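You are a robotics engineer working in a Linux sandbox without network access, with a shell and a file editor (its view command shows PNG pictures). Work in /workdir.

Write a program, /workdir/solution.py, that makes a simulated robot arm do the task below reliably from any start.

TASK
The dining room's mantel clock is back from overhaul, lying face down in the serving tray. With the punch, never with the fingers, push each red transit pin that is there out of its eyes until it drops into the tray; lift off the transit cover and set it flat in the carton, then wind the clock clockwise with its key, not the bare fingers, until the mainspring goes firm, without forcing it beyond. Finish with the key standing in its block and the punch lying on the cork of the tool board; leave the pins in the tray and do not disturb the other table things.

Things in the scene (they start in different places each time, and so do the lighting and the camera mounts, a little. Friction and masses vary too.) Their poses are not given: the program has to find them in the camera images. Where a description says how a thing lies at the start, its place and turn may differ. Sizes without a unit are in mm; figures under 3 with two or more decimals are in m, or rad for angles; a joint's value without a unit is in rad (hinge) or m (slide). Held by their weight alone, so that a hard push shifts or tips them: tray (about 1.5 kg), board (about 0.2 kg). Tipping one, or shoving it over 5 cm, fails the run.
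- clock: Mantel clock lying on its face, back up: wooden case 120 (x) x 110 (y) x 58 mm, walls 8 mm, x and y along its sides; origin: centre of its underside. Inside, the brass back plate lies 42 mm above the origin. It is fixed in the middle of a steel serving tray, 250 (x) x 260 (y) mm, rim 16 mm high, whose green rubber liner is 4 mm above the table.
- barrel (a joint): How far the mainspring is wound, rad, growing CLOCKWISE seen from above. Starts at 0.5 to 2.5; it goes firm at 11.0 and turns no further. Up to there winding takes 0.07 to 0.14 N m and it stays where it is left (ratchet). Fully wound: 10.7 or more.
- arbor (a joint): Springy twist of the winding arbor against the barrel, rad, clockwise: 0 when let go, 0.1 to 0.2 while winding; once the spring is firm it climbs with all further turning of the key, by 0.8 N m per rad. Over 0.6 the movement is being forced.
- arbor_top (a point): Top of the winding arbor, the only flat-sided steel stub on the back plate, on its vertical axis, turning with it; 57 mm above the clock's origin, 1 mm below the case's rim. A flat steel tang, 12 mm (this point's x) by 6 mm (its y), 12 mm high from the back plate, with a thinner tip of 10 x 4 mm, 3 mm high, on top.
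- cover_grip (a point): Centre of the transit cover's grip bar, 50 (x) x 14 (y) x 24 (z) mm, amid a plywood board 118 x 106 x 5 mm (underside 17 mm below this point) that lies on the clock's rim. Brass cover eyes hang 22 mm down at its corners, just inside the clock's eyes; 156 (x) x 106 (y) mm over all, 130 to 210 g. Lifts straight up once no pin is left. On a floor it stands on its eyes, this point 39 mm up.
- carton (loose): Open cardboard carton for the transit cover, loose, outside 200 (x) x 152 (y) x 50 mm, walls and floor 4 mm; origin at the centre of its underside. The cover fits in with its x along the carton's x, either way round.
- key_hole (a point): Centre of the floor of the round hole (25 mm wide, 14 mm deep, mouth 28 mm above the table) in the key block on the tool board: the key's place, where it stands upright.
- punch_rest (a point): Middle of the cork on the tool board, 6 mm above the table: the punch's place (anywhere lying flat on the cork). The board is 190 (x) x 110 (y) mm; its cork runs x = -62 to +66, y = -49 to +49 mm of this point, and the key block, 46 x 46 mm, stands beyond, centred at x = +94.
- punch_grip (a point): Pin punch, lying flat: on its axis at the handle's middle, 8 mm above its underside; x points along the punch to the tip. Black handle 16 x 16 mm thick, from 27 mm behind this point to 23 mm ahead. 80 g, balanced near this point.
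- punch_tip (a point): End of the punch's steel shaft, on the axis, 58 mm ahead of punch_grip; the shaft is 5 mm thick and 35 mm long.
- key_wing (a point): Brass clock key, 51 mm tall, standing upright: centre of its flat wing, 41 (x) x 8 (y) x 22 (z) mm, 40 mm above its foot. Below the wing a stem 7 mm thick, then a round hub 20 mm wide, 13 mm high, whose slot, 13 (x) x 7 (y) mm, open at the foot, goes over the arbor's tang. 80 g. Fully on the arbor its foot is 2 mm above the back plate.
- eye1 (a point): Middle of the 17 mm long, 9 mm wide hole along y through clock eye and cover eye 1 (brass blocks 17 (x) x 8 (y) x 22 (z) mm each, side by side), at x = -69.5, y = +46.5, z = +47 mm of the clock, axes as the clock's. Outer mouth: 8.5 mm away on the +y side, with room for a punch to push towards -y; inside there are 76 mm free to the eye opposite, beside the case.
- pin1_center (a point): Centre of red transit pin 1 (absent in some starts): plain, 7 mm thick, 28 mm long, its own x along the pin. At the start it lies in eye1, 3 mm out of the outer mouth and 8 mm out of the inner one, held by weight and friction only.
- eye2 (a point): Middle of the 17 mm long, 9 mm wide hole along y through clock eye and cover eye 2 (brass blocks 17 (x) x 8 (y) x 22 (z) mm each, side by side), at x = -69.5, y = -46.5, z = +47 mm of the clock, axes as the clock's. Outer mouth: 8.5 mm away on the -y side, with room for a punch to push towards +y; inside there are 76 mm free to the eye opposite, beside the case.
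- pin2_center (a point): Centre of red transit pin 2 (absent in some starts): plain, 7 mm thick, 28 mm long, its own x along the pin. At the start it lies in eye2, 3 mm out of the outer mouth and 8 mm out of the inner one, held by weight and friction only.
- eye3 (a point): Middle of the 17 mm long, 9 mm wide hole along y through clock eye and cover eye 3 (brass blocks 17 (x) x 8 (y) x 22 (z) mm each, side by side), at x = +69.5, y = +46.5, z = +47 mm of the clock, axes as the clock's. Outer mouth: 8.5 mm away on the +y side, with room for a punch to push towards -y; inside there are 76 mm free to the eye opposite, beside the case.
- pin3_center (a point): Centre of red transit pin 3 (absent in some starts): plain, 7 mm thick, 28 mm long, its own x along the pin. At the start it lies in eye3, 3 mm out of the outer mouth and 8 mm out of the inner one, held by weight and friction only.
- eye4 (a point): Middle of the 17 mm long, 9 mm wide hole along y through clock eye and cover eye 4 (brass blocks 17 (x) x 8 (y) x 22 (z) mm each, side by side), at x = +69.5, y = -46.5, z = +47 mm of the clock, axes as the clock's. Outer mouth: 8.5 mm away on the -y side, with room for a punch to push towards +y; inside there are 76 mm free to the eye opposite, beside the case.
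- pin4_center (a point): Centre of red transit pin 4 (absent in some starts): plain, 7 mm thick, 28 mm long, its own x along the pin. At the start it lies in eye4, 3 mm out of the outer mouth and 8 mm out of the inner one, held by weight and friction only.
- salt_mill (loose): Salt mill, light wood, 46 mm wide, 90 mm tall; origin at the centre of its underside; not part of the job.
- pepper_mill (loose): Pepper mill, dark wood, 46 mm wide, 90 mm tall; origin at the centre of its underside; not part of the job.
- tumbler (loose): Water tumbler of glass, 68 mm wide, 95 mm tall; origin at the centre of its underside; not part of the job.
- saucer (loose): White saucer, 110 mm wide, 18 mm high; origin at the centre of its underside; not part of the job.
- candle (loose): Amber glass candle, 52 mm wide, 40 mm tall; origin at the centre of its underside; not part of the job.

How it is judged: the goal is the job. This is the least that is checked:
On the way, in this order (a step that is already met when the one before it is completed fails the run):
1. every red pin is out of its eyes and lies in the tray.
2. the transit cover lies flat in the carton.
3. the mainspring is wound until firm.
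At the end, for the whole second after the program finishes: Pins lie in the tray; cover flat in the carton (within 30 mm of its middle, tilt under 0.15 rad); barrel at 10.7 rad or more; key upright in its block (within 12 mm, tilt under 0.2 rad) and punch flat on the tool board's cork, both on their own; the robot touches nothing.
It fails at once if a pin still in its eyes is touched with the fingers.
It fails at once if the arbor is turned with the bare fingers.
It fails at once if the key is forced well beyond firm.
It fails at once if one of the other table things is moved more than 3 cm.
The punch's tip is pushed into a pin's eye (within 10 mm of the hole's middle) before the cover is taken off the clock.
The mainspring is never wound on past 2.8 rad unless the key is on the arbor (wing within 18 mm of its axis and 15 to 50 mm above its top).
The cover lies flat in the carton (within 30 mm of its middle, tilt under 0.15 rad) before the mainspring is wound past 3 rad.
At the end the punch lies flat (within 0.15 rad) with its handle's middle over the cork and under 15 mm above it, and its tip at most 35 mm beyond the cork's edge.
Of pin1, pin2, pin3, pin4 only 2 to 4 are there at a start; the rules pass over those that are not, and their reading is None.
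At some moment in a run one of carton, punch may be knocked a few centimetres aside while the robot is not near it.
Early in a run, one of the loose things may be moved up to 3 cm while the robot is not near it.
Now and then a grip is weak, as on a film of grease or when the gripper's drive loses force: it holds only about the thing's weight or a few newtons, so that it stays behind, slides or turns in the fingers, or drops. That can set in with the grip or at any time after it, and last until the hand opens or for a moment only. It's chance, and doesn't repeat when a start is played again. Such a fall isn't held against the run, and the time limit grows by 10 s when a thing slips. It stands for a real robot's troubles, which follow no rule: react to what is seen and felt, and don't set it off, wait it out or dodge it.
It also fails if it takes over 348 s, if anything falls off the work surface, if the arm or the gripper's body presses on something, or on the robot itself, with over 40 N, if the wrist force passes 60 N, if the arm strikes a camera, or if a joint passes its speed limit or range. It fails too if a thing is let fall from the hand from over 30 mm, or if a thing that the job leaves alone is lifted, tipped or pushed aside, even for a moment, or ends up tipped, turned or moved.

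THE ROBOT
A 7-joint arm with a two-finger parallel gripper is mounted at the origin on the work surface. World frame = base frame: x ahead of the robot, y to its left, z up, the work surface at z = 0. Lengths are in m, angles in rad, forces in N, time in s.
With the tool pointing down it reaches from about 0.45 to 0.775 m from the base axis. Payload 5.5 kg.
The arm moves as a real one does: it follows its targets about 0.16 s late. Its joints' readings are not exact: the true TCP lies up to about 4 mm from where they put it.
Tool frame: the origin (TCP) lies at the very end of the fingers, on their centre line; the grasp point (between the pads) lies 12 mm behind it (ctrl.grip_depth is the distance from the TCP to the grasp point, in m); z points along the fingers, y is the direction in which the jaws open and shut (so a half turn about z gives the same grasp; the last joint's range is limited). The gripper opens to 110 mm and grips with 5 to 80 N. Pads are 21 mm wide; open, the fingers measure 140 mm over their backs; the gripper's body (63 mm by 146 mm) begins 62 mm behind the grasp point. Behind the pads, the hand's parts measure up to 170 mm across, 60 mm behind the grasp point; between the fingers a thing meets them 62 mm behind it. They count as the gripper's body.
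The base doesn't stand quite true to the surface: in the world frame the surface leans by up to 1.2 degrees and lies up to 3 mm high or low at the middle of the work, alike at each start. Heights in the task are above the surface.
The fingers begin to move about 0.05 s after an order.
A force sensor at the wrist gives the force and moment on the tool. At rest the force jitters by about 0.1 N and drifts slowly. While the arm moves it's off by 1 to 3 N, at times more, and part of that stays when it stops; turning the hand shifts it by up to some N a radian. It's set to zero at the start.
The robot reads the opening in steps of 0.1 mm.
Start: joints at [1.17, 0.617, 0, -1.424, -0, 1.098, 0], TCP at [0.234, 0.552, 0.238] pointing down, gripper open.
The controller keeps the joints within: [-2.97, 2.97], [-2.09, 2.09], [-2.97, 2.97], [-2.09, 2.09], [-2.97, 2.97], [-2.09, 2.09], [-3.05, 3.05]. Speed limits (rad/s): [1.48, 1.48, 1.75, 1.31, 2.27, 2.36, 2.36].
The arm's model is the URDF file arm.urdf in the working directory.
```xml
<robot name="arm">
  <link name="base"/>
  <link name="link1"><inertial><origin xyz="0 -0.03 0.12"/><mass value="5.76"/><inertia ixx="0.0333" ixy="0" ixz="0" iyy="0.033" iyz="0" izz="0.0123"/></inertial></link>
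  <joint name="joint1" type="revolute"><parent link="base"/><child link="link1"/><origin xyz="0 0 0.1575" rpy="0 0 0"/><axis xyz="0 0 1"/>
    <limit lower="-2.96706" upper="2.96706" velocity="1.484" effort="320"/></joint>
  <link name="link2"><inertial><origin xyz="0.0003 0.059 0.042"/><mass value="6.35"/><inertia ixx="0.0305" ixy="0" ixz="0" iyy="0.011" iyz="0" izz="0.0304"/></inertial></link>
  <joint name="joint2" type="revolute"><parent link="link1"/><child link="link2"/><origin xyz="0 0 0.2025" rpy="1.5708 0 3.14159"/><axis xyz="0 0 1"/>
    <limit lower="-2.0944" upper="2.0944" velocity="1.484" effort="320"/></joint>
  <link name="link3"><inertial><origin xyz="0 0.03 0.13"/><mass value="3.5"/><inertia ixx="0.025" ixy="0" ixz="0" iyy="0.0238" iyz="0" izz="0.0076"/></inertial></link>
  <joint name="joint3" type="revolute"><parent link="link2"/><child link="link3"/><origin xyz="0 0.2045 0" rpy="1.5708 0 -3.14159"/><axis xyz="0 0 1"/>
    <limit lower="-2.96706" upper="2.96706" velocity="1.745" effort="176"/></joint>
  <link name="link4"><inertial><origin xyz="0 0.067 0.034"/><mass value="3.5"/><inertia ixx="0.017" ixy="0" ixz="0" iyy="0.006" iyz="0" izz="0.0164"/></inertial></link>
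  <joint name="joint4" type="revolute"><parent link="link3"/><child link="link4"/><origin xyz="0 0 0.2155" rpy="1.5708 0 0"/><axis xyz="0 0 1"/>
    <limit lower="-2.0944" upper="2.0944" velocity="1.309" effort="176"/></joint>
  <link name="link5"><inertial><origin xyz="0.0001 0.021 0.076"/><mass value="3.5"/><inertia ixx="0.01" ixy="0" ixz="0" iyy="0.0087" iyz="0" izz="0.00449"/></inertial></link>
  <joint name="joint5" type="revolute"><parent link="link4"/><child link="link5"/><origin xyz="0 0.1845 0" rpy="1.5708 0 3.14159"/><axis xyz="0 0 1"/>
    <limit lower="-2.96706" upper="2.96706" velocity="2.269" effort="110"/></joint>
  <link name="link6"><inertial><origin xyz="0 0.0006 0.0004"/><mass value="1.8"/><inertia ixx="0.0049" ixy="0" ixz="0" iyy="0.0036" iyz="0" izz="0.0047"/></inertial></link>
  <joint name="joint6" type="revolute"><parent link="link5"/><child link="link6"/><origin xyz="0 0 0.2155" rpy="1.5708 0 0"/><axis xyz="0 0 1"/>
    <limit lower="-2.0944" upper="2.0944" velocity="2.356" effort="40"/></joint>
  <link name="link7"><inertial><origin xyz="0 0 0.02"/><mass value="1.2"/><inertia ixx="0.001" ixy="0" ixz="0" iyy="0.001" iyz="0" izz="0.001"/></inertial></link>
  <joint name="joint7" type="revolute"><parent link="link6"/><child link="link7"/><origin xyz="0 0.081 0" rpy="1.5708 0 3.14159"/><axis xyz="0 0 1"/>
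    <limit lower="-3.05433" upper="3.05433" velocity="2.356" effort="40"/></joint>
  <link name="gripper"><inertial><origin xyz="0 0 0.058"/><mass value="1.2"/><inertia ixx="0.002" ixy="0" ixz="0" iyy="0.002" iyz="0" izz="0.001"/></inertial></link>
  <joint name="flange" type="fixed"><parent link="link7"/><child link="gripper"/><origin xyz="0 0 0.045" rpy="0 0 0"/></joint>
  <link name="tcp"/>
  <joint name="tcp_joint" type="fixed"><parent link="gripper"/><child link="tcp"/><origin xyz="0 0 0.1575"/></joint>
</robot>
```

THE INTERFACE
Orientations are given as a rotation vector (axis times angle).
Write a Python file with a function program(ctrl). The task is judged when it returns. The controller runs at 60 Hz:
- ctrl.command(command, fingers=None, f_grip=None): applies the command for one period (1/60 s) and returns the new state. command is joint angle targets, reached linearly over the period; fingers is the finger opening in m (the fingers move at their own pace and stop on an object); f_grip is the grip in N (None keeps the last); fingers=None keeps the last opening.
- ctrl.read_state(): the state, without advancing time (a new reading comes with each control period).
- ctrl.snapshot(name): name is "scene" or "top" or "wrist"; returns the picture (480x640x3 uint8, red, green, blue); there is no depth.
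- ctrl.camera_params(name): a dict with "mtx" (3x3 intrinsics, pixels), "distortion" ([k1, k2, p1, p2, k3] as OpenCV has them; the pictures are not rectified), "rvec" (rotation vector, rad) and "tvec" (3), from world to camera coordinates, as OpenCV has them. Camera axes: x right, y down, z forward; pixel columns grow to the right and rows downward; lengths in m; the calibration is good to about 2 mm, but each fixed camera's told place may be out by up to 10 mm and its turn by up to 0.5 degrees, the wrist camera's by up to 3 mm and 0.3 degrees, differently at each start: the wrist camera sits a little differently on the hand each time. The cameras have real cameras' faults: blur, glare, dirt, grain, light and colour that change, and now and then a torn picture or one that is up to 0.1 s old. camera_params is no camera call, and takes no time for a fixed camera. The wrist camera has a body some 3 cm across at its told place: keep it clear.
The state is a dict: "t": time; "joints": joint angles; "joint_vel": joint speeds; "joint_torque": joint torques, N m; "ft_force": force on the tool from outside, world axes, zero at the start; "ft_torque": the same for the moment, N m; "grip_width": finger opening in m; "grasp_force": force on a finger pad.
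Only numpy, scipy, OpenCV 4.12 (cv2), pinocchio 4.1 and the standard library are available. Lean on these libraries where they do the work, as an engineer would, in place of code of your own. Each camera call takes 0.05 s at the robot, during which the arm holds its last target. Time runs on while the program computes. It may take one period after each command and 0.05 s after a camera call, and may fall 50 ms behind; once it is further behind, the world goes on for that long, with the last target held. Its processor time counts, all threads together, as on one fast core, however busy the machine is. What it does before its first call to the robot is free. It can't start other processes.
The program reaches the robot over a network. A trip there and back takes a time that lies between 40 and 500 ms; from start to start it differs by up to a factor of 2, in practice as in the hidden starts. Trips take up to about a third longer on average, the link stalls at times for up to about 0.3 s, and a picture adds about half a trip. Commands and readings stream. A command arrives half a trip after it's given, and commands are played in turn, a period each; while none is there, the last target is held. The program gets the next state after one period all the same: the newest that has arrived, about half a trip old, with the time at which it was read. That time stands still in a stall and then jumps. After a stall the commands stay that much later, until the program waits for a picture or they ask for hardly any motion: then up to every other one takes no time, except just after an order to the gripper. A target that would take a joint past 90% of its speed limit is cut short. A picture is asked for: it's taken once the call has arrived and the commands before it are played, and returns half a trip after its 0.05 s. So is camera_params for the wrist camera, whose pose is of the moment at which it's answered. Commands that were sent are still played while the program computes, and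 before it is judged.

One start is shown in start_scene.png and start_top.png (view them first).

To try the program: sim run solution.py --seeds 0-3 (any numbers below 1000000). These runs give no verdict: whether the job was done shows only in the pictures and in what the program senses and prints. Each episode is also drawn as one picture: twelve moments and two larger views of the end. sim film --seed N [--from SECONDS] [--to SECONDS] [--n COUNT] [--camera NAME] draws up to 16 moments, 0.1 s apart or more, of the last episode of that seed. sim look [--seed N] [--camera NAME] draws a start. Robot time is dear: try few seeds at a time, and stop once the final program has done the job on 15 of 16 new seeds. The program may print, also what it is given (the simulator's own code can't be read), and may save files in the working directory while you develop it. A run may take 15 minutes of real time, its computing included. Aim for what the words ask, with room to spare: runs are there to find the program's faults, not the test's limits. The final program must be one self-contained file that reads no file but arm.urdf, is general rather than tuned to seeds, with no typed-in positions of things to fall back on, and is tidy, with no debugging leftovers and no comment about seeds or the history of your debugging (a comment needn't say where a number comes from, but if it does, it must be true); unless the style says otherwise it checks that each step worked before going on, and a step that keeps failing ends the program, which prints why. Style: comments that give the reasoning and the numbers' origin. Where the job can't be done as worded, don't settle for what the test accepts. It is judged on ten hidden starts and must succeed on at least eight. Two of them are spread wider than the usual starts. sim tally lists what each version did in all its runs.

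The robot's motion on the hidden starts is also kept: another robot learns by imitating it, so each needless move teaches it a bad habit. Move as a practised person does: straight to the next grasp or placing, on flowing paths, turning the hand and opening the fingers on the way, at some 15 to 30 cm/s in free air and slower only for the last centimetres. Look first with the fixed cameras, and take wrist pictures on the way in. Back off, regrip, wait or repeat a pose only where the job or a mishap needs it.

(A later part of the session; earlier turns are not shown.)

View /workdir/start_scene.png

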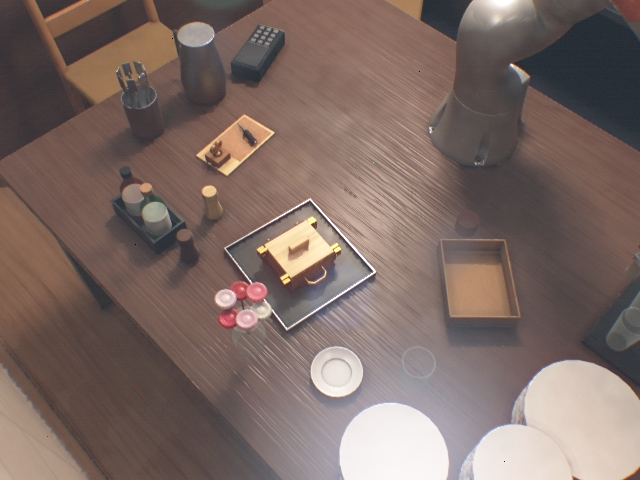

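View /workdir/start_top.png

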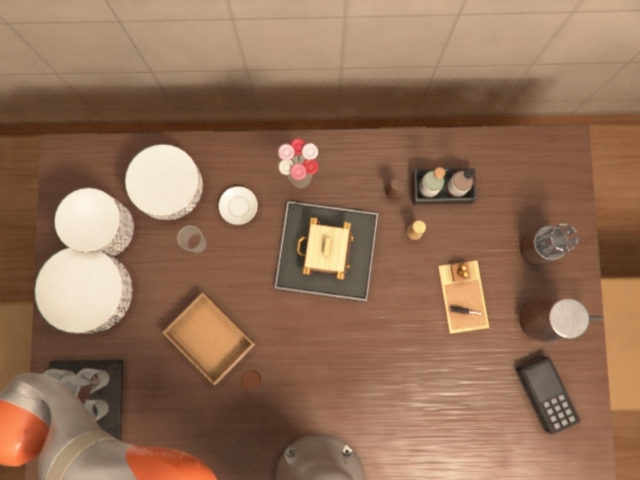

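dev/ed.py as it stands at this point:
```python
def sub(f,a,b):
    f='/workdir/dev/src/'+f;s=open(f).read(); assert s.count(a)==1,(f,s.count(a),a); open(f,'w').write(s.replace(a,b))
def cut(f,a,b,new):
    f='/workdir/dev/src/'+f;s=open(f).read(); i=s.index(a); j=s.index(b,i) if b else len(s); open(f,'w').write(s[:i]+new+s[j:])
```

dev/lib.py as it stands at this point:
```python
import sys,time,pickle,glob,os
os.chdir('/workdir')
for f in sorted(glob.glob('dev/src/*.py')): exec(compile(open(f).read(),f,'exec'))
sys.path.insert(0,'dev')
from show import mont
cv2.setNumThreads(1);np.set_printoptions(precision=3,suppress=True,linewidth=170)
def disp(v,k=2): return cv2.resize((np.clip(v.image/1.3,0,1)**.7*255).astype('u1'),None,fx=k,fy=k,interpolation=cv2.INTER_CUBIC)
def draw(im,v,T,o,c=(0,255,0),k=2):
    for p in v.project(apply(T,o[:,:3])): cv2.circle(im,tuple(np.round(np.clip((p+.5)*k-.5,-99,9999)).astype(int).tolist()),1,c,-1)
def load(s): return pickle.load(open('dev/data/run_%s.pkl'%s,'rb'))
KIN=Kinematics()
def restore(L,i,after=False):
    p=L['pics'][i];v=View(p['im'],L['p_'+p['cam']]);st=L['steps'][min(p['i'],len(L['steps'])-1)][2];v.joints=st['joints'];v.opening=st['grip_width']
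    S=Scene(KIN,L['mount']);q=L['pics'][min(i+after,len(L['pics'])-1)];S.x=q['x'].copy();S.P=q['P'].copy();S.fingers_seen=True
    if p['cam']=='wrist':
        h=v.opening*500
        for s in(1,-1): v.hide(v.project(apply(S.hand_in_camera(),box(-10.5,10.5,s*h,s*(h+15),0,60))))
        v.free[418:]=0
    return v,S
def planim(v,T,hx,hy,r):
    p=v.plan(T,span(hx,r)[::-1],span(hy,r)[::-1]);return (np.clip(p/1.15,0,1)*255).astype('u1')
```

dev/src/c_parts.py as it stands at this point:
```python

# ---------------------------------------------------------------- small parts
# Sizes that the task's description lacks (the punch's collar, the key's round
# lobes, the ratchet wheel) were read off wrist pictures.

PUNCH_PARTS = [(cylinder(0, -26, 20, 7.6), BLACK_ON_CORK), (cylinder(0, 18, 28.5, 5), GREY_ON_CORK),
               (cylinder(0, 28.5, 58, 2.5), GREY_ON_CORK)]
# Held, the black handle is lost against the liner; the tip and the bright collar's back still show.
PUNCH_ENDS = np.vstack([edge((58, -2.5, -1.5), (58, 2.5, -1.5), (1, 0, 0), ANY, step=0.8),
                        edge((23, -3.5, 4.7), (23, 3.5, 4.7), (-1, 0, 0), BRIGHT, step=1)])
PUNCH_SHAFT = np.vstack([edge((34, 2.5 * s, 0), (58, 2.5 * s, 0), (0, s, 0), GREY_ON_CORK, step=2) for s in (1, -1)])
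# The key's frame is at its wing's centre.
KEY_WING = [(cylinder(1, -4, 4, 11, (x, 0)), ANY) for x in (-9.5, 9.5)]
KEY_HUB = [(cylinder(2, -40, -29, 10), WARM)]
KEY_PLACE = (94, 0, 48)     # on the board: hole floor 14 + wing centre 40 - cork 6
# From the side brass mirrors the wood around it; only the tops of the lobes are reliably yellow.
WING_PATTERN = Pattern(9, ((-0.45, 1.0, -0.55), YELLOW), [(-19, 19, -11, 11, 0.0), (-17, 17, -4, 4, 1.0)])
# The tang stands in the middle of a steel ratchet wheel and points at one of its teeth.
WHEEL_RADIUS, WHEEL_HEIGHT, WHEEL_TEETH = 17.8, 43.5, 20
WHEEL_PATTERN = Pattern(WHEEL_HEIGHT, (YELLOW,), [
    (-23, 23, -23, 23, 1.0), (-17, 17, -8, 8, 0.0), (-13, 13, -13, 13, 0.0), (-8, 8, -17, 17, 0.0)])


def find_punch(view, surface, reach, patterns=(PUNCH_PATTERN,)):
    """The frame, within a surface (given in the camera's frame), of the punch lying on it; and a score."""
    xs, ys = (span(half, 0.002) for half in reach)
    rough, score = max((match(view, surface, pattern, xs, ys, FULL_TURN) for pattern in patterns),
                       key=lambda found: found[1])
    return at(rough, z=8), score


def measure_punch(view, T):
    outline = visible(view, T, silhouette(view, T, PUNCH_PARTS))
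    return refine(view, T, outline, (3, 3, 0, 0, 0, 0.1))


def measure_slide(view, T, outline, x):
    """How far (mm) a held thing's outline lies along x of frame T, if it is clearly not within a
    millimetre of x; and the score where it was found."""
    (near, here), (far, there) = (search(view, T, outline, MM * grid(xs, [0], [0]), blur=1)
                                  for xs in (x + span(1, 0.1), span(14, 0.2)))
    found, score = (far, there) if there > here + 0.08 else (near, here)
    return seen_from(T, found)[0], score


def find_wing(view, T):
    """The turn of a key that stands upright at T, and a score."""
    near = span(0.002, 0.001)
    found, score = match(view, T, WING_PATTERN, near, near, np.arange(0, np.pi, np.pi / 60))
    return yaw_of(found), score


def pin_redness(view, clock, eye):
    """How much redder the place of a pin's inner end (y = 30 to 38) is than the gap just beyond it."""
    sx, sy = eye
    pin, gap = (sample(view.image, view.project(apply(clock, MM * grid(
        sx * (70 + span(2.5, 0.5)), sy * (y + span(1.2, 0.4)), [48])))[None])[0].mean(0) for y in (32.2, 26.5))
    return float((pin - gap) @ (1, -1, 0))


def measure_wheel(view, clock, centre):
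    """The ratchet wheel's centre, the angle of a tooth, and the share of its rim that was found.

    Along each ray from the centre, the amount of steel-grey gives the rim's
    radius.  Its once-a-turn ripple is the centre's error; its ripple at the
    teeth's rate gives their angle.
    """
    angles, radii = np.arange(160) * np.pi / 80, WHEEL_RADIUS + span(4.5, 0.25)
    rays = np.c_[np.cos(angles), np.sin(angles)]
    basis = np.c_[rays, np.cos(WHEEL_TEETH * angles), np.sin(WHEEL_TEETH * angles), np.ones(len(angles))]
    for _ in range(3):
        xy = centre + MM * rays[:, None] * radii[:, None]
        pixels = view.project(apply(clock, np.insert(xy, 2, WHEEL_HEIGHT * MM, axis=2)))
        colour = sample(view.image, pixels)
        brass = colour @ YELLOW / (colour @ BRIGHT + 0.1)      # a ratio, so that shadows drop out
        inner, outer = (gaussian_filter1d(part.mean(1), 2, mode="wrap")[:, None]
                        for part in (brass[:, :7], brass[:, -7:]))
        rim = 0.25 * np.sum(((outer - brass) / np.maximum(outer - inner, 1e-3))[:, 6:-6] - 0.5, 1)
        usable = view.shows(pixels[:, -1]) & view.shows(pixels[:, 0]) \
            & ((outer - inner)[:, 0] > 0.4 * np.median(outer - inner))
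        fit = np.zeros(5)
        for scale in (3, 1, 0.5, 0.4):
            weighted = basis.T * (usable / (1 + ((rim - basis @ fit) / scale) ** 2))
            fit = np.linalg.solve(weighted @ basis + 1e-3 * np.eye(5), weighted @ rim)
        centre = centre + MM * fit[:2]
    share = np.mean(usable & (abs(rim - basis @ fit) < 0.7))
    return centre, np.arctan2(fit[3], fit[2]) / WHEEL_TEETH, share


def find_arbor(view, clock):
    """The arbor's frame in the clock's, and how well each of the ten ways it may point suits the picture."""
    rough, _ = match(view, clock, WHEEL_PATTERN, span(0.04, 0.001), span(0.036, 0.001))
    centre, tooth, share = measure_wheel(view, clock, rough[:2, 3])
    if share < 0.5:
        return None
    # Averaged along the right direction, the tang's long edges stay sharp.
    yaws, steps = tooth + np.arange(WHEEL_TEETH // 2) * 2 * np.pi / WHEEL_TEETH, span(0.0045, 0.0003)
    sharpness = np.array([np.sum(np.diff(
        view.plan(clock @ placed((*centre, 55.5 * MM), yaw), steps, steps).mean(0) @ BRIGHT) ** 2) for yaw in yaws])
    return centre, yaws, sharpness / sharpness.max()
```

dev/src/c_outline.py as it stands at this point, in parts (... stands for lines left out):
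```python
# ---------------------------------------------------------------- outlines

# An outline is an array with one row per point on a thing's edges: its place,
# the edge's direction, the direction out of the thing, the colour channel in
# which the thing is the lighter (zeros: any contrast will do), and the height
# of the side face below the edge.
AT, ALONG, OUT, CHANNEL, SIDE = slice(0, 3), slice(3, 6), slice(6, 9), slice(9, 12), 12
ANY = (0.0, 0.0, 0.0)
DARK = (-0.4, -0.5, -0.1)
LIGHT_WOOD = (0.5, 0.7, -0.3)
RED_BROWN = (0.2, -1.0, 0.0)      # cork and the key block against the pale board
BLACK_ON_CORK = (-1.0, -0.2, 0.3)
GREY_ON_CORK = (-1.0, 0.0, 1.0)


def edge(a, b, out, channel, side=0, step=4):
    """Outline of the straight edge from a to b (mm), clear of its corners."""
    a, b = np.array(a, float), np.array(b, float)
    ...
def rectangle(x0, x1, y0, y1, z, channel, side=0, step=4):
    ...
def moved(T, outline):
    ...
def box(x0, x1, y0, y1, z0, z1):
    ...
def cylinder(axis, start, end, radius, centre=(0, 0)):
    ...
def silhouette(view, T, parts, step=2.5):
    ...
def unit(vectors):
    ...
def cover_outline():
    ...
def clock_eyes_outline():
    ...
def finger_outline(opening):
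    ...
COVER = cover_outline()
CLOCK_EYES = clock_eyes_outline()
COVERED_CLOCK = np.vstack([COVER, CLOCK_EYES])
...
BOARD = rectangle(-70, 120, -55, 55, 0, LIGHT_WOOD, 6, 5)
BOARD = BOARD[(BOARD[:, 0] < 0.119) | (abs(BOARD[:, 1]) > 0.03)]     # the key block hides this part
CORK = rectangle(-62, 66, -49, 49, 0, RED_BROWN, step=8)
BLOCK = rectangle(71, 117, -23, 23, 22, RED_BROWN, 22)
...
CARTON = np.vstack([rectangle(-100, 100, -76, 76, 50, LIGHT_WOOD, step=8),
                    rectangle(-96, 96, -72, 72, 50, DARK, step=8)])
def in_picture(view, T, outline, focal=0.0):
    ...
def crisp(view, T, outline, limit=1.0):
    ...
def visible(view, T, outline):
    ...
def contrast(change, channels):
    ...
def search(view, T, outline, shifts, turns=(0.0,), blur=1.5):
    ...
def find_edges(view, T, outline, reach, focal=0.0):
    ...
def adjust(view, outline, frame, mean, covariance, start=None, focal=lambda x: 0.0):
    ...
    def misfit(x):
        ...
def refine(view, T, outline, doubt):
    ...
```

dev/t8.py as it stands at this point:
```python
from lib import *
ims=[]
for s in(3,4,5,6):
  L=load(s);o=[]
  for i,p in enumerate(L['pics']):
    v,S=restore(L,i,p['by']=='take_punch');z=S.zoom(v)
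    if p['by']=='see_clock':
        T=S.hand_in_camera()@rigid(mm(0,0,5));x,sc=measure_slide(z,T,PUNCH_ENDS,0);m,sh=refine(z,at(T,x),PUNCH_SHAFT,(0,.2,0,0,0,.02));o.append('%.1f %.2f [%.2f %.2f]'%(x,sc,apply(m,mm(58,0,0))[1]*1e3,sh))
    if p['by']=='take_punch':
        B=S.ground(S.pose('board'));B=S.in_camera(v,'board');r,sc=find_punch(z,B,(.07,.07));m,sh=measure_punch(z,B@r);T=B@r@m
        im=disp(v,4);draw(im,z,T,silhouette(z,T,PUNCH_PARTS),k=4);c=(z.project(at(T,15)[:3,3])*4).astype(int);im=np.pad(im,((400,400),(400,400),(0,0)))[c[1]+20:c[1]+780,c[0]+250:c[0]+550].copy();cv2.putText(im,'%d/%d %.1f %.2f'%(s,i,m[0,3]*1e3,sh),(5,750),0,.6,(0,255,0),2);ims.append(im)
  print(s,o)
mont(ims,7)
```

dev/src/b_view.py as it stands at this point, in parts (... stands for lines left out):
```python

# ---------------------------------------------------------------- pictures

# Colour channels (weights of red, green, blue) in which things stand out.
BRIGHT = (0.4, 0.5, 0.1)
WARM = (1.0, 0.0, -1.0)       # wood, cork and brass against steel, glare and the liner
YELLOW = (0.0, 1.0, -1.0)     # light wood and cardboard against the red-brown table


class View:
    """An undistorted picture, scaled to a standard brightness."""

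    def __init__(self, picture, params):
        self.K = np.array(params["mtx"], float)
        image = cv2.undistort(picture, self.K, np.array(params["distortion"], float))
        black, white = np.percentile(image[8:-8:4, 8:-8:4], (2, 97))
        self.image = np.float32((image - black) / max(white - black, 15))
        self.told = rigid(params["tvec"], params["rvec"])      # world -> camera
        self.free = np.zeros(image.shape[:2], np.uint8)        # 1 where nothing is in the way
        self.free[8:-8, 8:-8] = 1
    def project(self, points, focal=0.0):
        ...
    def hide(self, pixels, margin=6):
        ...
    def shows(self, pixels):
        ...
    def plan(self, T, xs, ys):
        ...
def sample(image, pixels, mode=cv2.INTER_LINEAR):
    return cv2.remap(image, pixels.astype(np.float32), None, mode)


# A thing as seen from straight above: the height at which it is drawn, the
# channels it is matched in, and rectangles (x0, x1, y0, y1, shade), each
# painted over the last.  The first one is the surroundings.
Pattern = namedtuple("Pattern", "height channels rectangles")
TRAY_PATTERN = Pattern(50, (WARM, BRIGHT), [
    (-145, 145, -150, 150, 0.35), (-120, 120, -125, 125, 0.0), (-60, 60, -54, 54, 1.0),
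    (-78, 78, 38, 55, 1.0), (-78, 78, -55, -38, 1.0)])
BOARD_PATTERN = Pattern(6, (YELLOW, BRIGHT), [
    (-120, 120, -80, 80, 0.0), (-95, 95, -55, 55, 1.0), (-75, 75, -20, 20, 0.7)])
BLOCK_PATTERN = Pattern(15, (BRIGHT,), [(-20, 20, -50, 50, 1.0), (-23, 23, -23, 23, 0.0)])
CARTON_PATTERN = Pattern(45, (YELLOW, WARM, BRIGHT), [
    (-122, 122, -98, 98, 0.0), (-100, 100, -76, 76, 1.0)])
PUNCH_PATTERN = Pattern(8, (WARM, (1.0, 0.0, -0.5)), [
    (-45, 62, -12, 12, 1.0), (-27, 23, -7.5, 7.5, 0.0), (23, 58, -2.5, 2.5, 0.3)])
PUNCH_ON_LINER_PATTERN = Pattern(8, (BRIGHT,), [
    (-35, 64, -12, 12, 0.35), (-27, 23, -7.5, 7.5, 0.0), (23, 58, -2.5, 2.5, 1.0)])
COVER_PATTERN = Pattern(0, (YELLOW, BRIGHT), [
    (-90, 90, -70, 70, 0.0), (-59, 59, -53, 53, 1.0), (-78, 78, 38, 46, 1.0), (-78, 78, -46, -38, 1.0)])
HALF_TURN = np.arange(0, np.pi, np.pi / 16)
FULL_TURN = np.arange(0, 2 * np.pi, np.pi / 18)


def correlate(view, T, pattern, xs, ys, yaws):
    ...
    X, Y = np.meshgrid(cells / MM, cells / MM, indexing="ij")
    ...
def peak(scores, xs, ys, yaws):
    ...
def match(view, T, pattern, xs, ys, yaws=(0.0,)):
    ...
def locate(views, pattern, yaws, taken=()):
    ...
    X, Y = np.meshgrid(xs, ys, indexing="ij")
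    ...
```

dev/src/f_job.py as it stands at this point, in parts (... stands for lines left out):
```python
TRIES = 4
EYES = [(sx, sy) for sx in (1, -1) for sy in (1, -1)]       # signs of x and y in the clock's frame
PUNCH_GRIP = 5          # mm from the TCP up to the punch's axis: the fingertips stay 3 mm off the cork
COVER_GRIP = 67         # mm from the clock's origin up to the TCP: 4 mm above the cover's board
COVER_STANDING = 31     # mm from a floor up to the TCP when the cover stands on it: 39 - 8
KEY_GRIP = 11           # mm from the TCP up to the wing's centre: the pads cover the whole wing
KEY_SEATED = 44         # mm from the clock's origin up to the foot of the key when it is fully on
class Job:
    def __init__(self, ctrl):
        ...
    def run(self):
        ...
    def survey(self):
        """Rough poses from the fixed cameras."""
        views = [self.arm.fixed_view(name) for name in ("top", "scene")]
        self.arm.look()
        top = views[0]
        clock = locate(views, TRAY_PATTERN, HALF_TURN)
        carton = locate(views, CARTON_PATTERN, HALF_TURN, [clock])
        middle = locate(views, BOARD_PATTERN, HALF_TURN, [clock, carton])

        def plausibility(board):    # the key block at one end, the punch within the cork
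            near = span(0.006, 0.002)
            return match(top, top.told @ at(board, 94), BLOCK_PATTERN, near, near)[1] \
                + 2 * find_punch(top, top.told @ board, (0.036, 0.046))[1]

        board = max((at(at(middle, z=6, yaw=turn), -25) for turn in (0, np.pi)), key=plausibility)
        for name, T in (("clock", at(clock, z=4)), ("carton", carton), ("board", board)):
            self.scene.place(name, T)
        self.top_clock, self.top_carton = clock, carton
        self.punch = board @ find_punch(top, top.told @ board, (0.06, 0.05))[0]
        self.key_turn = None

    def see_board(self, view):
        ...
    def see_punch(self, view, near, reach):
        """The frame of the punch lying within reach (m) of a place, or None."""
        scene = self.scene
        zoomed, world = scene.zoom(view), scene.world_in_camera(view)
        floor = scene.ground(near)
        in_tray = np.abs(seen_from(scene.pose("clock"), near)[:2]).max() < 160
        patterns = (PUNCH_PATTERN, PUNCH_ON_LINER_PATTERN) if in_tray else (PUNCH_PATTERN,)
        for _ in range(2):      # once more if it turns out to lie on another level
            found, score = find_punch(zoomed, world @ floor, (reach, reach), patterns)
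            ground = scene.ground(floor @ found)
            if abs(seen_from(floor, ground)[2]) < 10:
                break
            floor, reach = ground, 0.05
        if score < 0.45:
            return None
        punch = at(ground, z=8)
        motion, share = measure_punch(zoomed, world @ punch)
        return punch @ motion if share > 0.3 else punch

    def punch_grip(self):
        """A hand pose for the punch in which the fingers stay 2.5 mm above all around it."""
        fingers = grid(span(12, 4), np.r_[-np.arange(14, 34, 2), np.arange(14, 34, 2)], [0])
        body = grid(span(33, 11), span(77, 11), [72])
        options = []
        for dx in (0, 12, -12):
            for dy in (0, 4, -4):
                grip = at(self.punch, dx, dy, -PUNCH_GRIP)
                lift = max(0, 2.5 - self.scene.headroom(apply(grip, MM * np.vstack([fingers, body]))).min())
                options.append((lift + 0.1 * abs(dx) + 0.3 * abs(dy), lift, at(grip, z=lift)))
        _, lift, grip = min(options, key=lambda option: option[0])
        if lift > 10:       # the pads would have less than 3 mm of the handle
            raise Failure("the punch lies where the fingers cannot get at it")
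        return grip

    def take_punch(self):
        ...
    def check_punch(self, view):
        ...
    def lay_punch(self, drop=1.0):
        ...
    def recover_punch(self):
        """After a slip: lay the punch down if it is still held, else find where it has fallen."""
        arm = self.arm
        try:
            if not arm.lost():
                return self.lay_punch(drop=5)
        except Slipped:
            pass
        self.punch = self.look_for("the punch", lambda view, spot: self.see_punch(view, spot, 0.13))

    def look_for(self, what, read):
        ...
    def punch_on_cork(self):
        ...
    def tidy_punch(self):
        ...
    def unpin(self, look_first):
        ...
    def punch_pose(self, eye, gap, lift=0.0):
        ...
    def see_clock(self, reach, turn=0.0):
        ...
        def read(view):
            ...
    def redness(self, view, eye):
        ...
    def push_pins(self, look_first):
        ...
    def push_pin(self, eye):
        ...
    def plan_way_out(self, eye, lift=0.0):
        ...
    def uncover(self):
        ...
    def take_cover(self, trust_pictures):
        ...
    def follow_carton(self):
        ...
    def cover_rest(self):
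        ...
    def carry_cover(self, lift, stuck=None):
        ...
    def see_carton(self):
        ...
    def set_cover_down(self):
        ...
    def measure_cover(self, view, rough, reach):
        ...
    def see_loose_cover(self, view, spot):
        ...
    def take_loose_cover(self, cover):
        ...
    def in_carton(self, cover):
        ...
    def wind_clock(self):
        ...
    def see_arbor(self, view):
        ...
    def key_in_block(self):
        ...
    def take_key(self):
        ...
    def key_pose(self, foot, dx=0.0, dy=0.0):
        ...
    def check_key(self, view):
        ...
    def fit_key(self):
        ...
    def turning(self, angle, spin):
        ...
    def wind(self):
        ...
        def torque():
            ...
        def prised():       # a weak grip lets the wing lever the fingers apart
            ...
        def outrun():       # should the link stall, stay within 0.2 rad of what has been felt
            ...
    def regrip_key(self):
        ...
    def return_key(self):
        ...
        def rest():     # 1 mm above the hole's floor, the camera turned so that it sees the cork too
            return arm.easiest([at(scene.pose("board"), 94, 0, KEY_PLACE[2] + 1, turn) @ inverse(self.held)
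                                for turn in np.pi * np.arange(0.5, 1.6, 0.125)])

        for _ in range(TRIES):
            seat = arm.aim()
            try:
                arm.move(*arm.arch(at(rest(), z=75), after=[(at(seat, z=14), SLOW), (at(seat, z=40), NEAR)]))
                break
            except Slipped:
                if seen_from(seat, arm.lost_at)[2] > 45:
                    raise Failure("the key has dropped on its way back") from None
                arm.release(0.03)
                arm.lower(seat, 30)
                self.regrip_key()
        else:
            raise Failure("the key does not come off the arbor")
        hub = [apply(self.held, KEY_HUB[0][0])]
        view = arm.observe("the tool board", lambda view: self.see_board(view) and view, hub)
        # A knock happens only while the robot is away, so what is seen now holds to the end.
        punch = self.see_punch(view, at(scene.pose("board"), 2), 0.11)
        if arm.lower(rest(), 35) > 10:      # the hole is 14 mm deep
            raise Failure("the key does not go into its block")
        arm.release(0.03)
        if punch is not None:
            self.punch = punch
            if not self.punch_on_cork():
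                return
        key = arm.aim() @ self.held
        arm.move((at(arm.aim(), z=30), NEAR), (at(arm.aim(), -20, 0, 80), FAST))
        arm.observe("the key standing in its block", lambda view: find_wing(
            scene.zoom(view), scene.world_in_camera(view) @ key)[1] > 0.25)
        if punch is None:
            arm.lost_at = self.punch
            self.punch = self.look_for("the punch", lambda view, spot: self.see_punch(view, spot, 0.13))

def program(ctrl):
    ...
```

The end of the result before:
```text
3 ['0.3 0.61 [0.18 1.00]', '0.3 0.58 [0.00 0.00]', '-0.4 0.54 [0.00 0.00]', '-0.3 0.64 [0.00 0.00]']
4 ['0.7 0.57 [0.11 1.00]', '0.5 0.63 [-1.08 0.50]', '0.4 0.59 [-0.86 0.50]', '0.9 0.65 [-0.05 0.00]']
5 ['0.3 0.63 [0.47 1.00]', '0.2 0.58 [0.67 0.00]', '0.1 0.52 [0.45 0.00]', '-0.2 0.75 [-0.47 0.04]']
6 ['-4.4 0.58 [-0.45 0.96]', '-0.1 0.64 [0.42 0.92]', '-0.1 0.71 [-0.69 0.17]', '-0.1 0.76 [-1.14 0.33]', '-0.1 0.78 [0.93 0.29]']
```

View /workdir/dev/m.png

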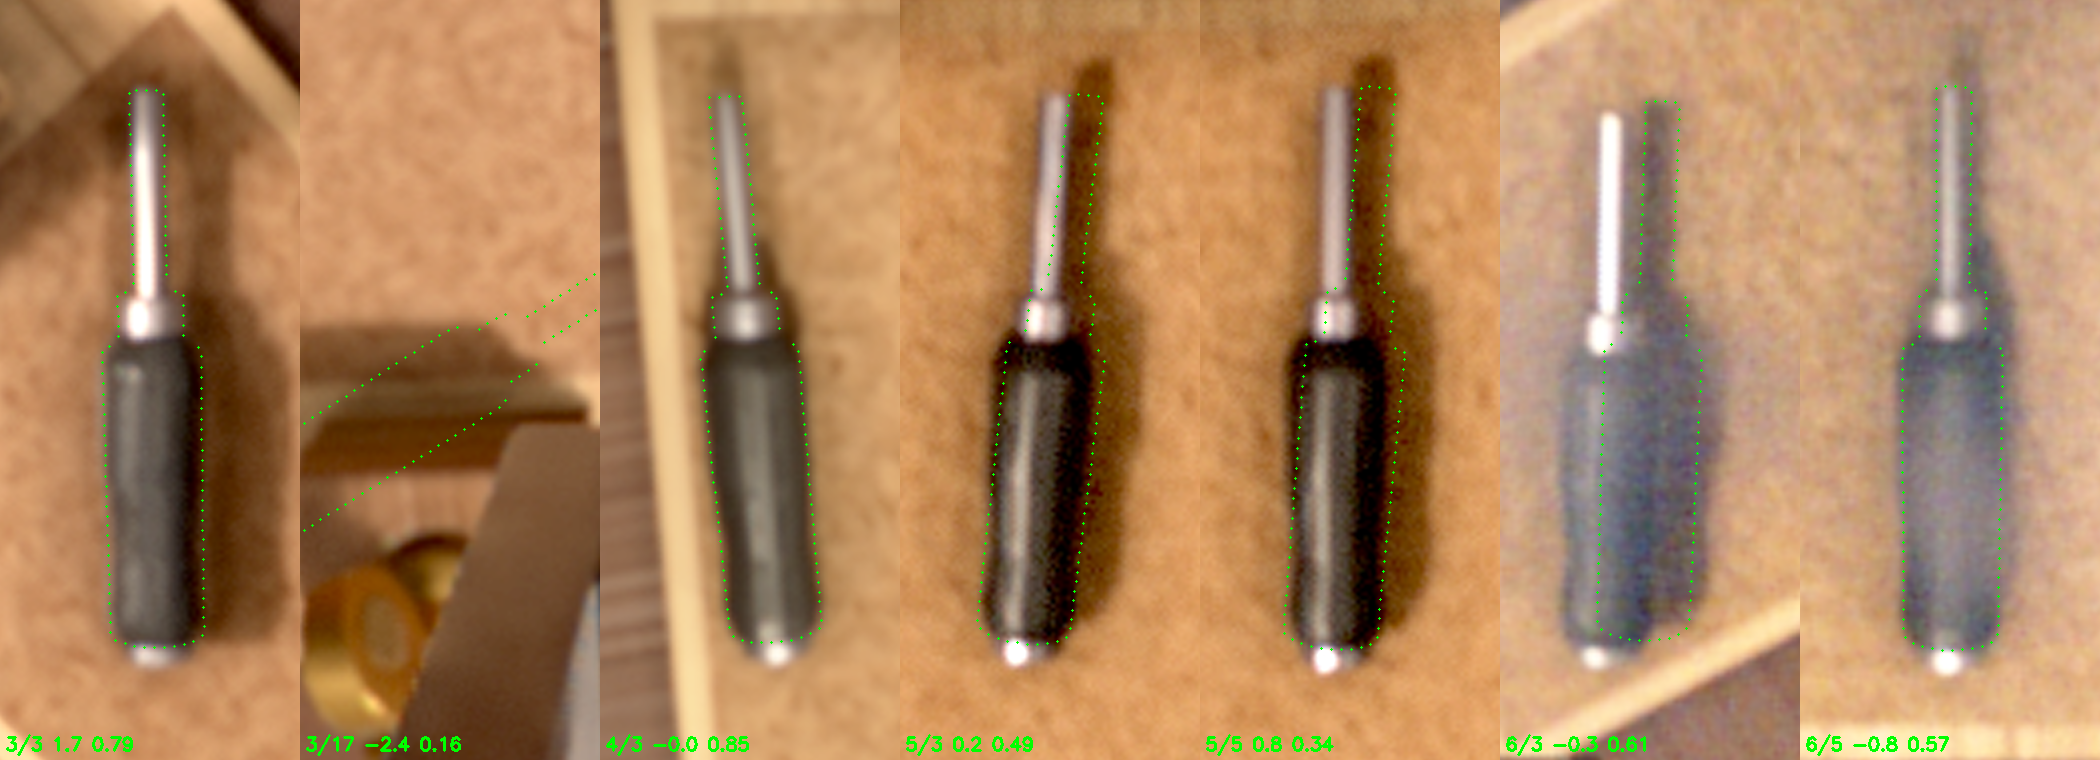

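```bash
cd /workdir/dev; python3 - <<'E'
from ed import *
cut('c_parts.py','PUNCH_PARTS = ','# Held, the black','''PUNCH_PARTS = [(cylinder(0, -26, 20, 7.6), GREY_ON_WOOD), (cylinder(0, 18, 28.5, 5), STEEL_ON_WOOD),
               (cylinder(0, 28.5, 58, 2.5), STEEL_ON_WOOD)]
''')
sub('c_parts.py','GREY_ON_CORK','GREY_ON_WOOD')
cut('c_outline.py','BLACK_ON_CORK =','\n\ndef edge','''GREY_ON_WOOD = (-1.0, 0.0, 1.0)
STEEL_ON_WOOD = (-0.9, 0.0, 1.6)   # wood and cork give about 0 here whether lit or shaded
''')
cut('c_parts.py','def measure_punch','def measure_slide','''def measure_punch(view, T):
    """The motion from a rough frame T to the lying punch's, which may be a shadow's width off."""
    outline = np.vstack([visible(view, T, silhouette(view, T, PUNCH_PARTS)), PUNCH_ENDS[-7:]])
    found, _ = search(view, T, outline, MM * grid(span(7, 1), span(7, 0.7), [0]), span(0.15, 0.025), 1)
    motion, share = refine(view, found, outline, (1, 1, 0, 0, 0, 0.02))
    return inverse(T) @ found @ motion, share


''')
E
cat > t8.py <<'E'
from lib import *
ims=[]
for s in(0,1,2,3,4,5,6):
  L=load(s);o=[]
  for i,p in enumerate(L['pics']):
    if p['by']=='take_punch' or (s,i) in((3,15),(1,17)):
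        v,S=restore(L,i,1);z=S.zoom(v)
        B=S.in_camera(v,'board')@rigid(mm(0,0,-6*(i>12)));r,sc=find_punch(z,B,(.1,.1));t=time.time();m,sh=measure_punch(z,B@r);T=B@r@m;print(time.time()-t)
        im=disp(v,3);draw(im,z,T,silhouette(z,T,PUNCH_PARTS),k=3);c=(z.project(at(T,15)[:3,3])*3).astype(int);im=np.pad(im,((400,400),(400,400),(0,0)))[c[1]+120:c[1]+680,c[0]+230:c[0]+570].copy();cv2.putText(im,'%d/%d %.2f %.2f'%(s,i,sc,sh),(5,550),0,.6,(0,255,0),2);ims.append(im)
mont(ims,6)
E
python3 t8.py | tail -1
```

View /workdir/dev/m.png

```text
0.08202791213989258
```

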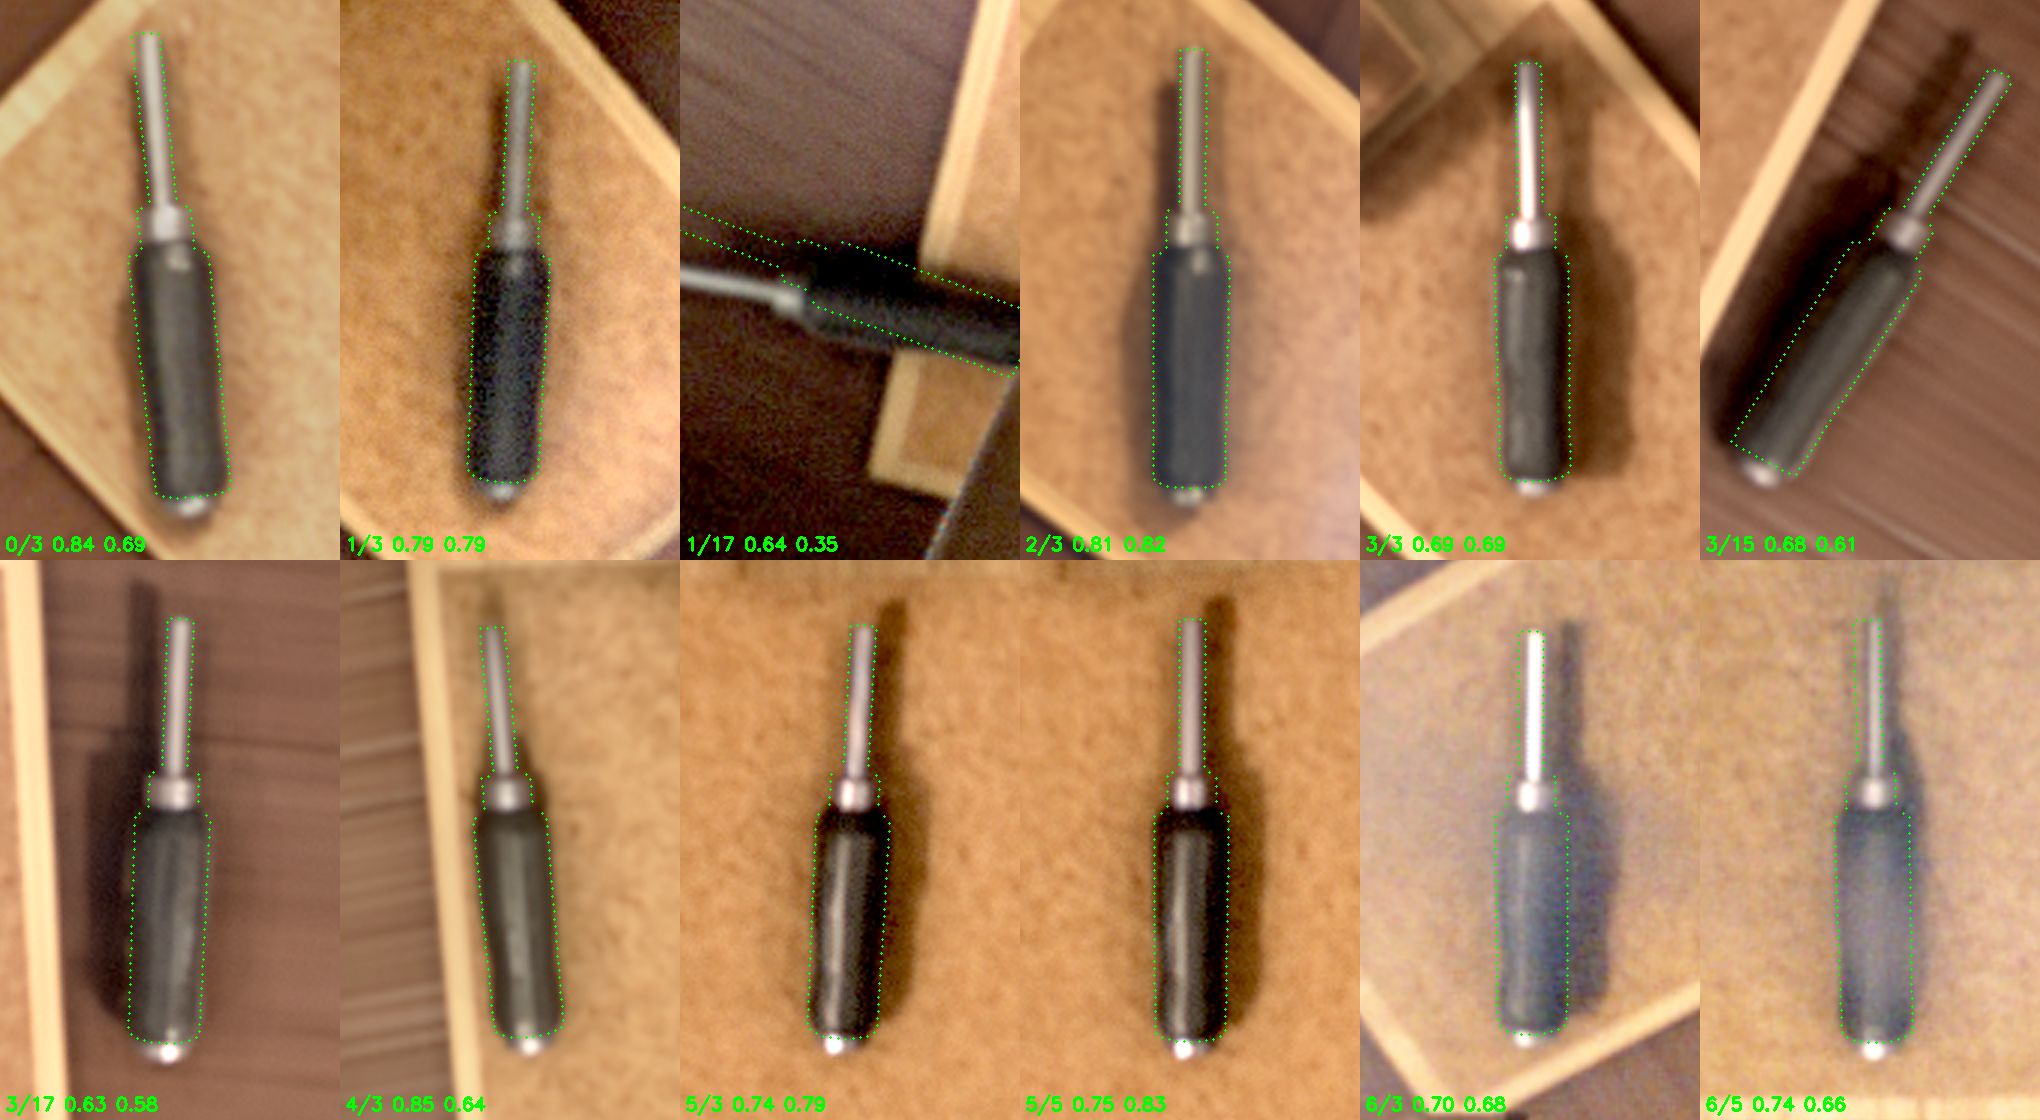

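```bash
cd /workdir/dev; python3 - <<'E'
from ed import *
cut('c_parts.py','def find_punch','def measure_slide','''def find_punch(view, surface, reach):
    """The frame, within a surface (given in the camera's frame), of the punch lying on it; and a score.

    Its dark handle shows on wood and its steel shaft on anything.  Either
    pattern may settle on a shadow or a rim, so the outline judges between the
    best few places.
    """
    xs, best = span(reach, 0.002), (None, -1.0)
    maps = [correlate(view, surface, pattern, xs, xs, FULL_TURN) for pattern in (PUNCH_PATTERN, SHAFT_PATTERN)]
    for scores in maps * 4:
        rough, _ = peak(scores, xs, xs, FULL_TURN)
        scores[np.ix_(abs(wrap(FULL_TURN - yaw_of(rough))) < 1, *(abs(xs - c) < 0.025 for c in rough[:2, 3]))] = -1
        T = surface @ at(rough, z=8)
        outline = np.vstack([silhouette(view, T, PUNCH_PARTS), PUNCH_ENDS[-7:]])
        T, score = search(view, T, outline, MM * grid(span(8, 1), span(7, 1), [0]), span(0.15, 0.03), 1)
        if score > best[1]:
            motion, _ = refine(view, T, visible(view, T, outline), (1, 1, 0, 0, 0, 0.02))
            best = (inverse(surface) @ T @ motion, score)
        if score > 0.45:
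            break
    return best


''')
cut('b_view.py','PUNCH_ON_LINER_PATTERN','COVER_PATTERN','''SHAFT_PATTERN = Pattern(8, (STEEL_ON_WOOD,), [
    (-10, 68, -10, 10, 0.0), (23, 28.5, -4, 4, 1.0), (23, 58, -2.5, 2.5, 1.0)])
''')
cut('c_outline.py','ANY = (0.0','\n\ndef edge','')
sub('b_view.py','''red-brown table
''','''red-brown table
DARK = (-0.4, -0.5, -0.1)
LIGHT_WOOD = (0.5, 0.7, -0.3)
RED_BROWN = (0.2, -1.0, 0.0)  # cork and the key block against the pale board
GREY_ON_WOOD = (-1.0, 0.0, 1.0)
STEEL_ON_WOOD = (-0.9, 0.0, 1.6)    # wood and cork give about 0 here, whether lit or shaded
ANY = (0.0, 0.0, 0.0)         # an edge of any colour, either way round
''')
cut('f_job.py','        in_tray = ','    def punch_grip','''        for _ in range(2):      # once more if it turns out to lie on another level
            found, score = find_punch(zoomed, world @ floor, reach)
            punch = at(scene.ground(floor @ found), z=8)
            if abs(seen_from(floor, punch)[2] - 8) < 3:
                break
            floor, reach = at(punch, z=-8), 0.02
        return punch if score > 0.2 else None

''')
sub('f_job.py','''                + 2 * find_punch(top, top.told @ board, (0.036, 0.046))[1]''','''                + 2 * match(top, top.told @ board, PUNCH_PATTERN, span(0.036, 0.002), span(0.046, 0.002), FULL_TURN)[1]''')
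sub('f_job.py','''        self.punch = board @ find_punch(top, top.told @ board, (0.06, 0.05))[0]
''','''        near = span(0.05, 0.002)
        self.punch = at(board @ match(top, top.told @ board, PUNCH_PATTERN, near, near, FULL_TURN)[0], z=8)
''')
sub('f_job.py','''        self.punch = self.look_for("the punch", lambda view, spot: self.see_punch(view, spot, 0.13))

    def look_for''','''        if np.linalg.norm(seen_from(self.punch, arm.lost_at)) > 45:     # else it merely stayed behind
            self.punch = self.look_for("the punch", lambda view, spot: self.see_punch(view, spot, 0.13))

    def look_for''')
s=open('t8.py').read().replace("r,sc=find_punch(z,B,(.1,.1));t=time.time();m,sh=measure_punch(z,B@r);T=B@r@m;print(time.time()-t)","t=time.time();r,sc=find_punch(z,B,.1);T=B@r;sh=time.time()-t")
s+='''
for s,i in((3,4),(3,8),(3,12),(1,16),(2,16),(3,14),(3,10)):
    L=load(s);v,S=restore(L,i);print('false',find_punch(S.zoom(v),S.world_in_camera(v)@S.ground(at(S.hand(v.joints),40)),.13)[1])
'''
open('t8.py','w').write(s)
E
python3 t8.py
```

View /workdir/dev/m.png

```text
false 0.2034265249967575
false 0.21734142303466797
false 0.22672975063323975
false 0.20319907367229462
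false 0.2060917317867279
false 0.22487275302410126
false 0.25439393520355225
```

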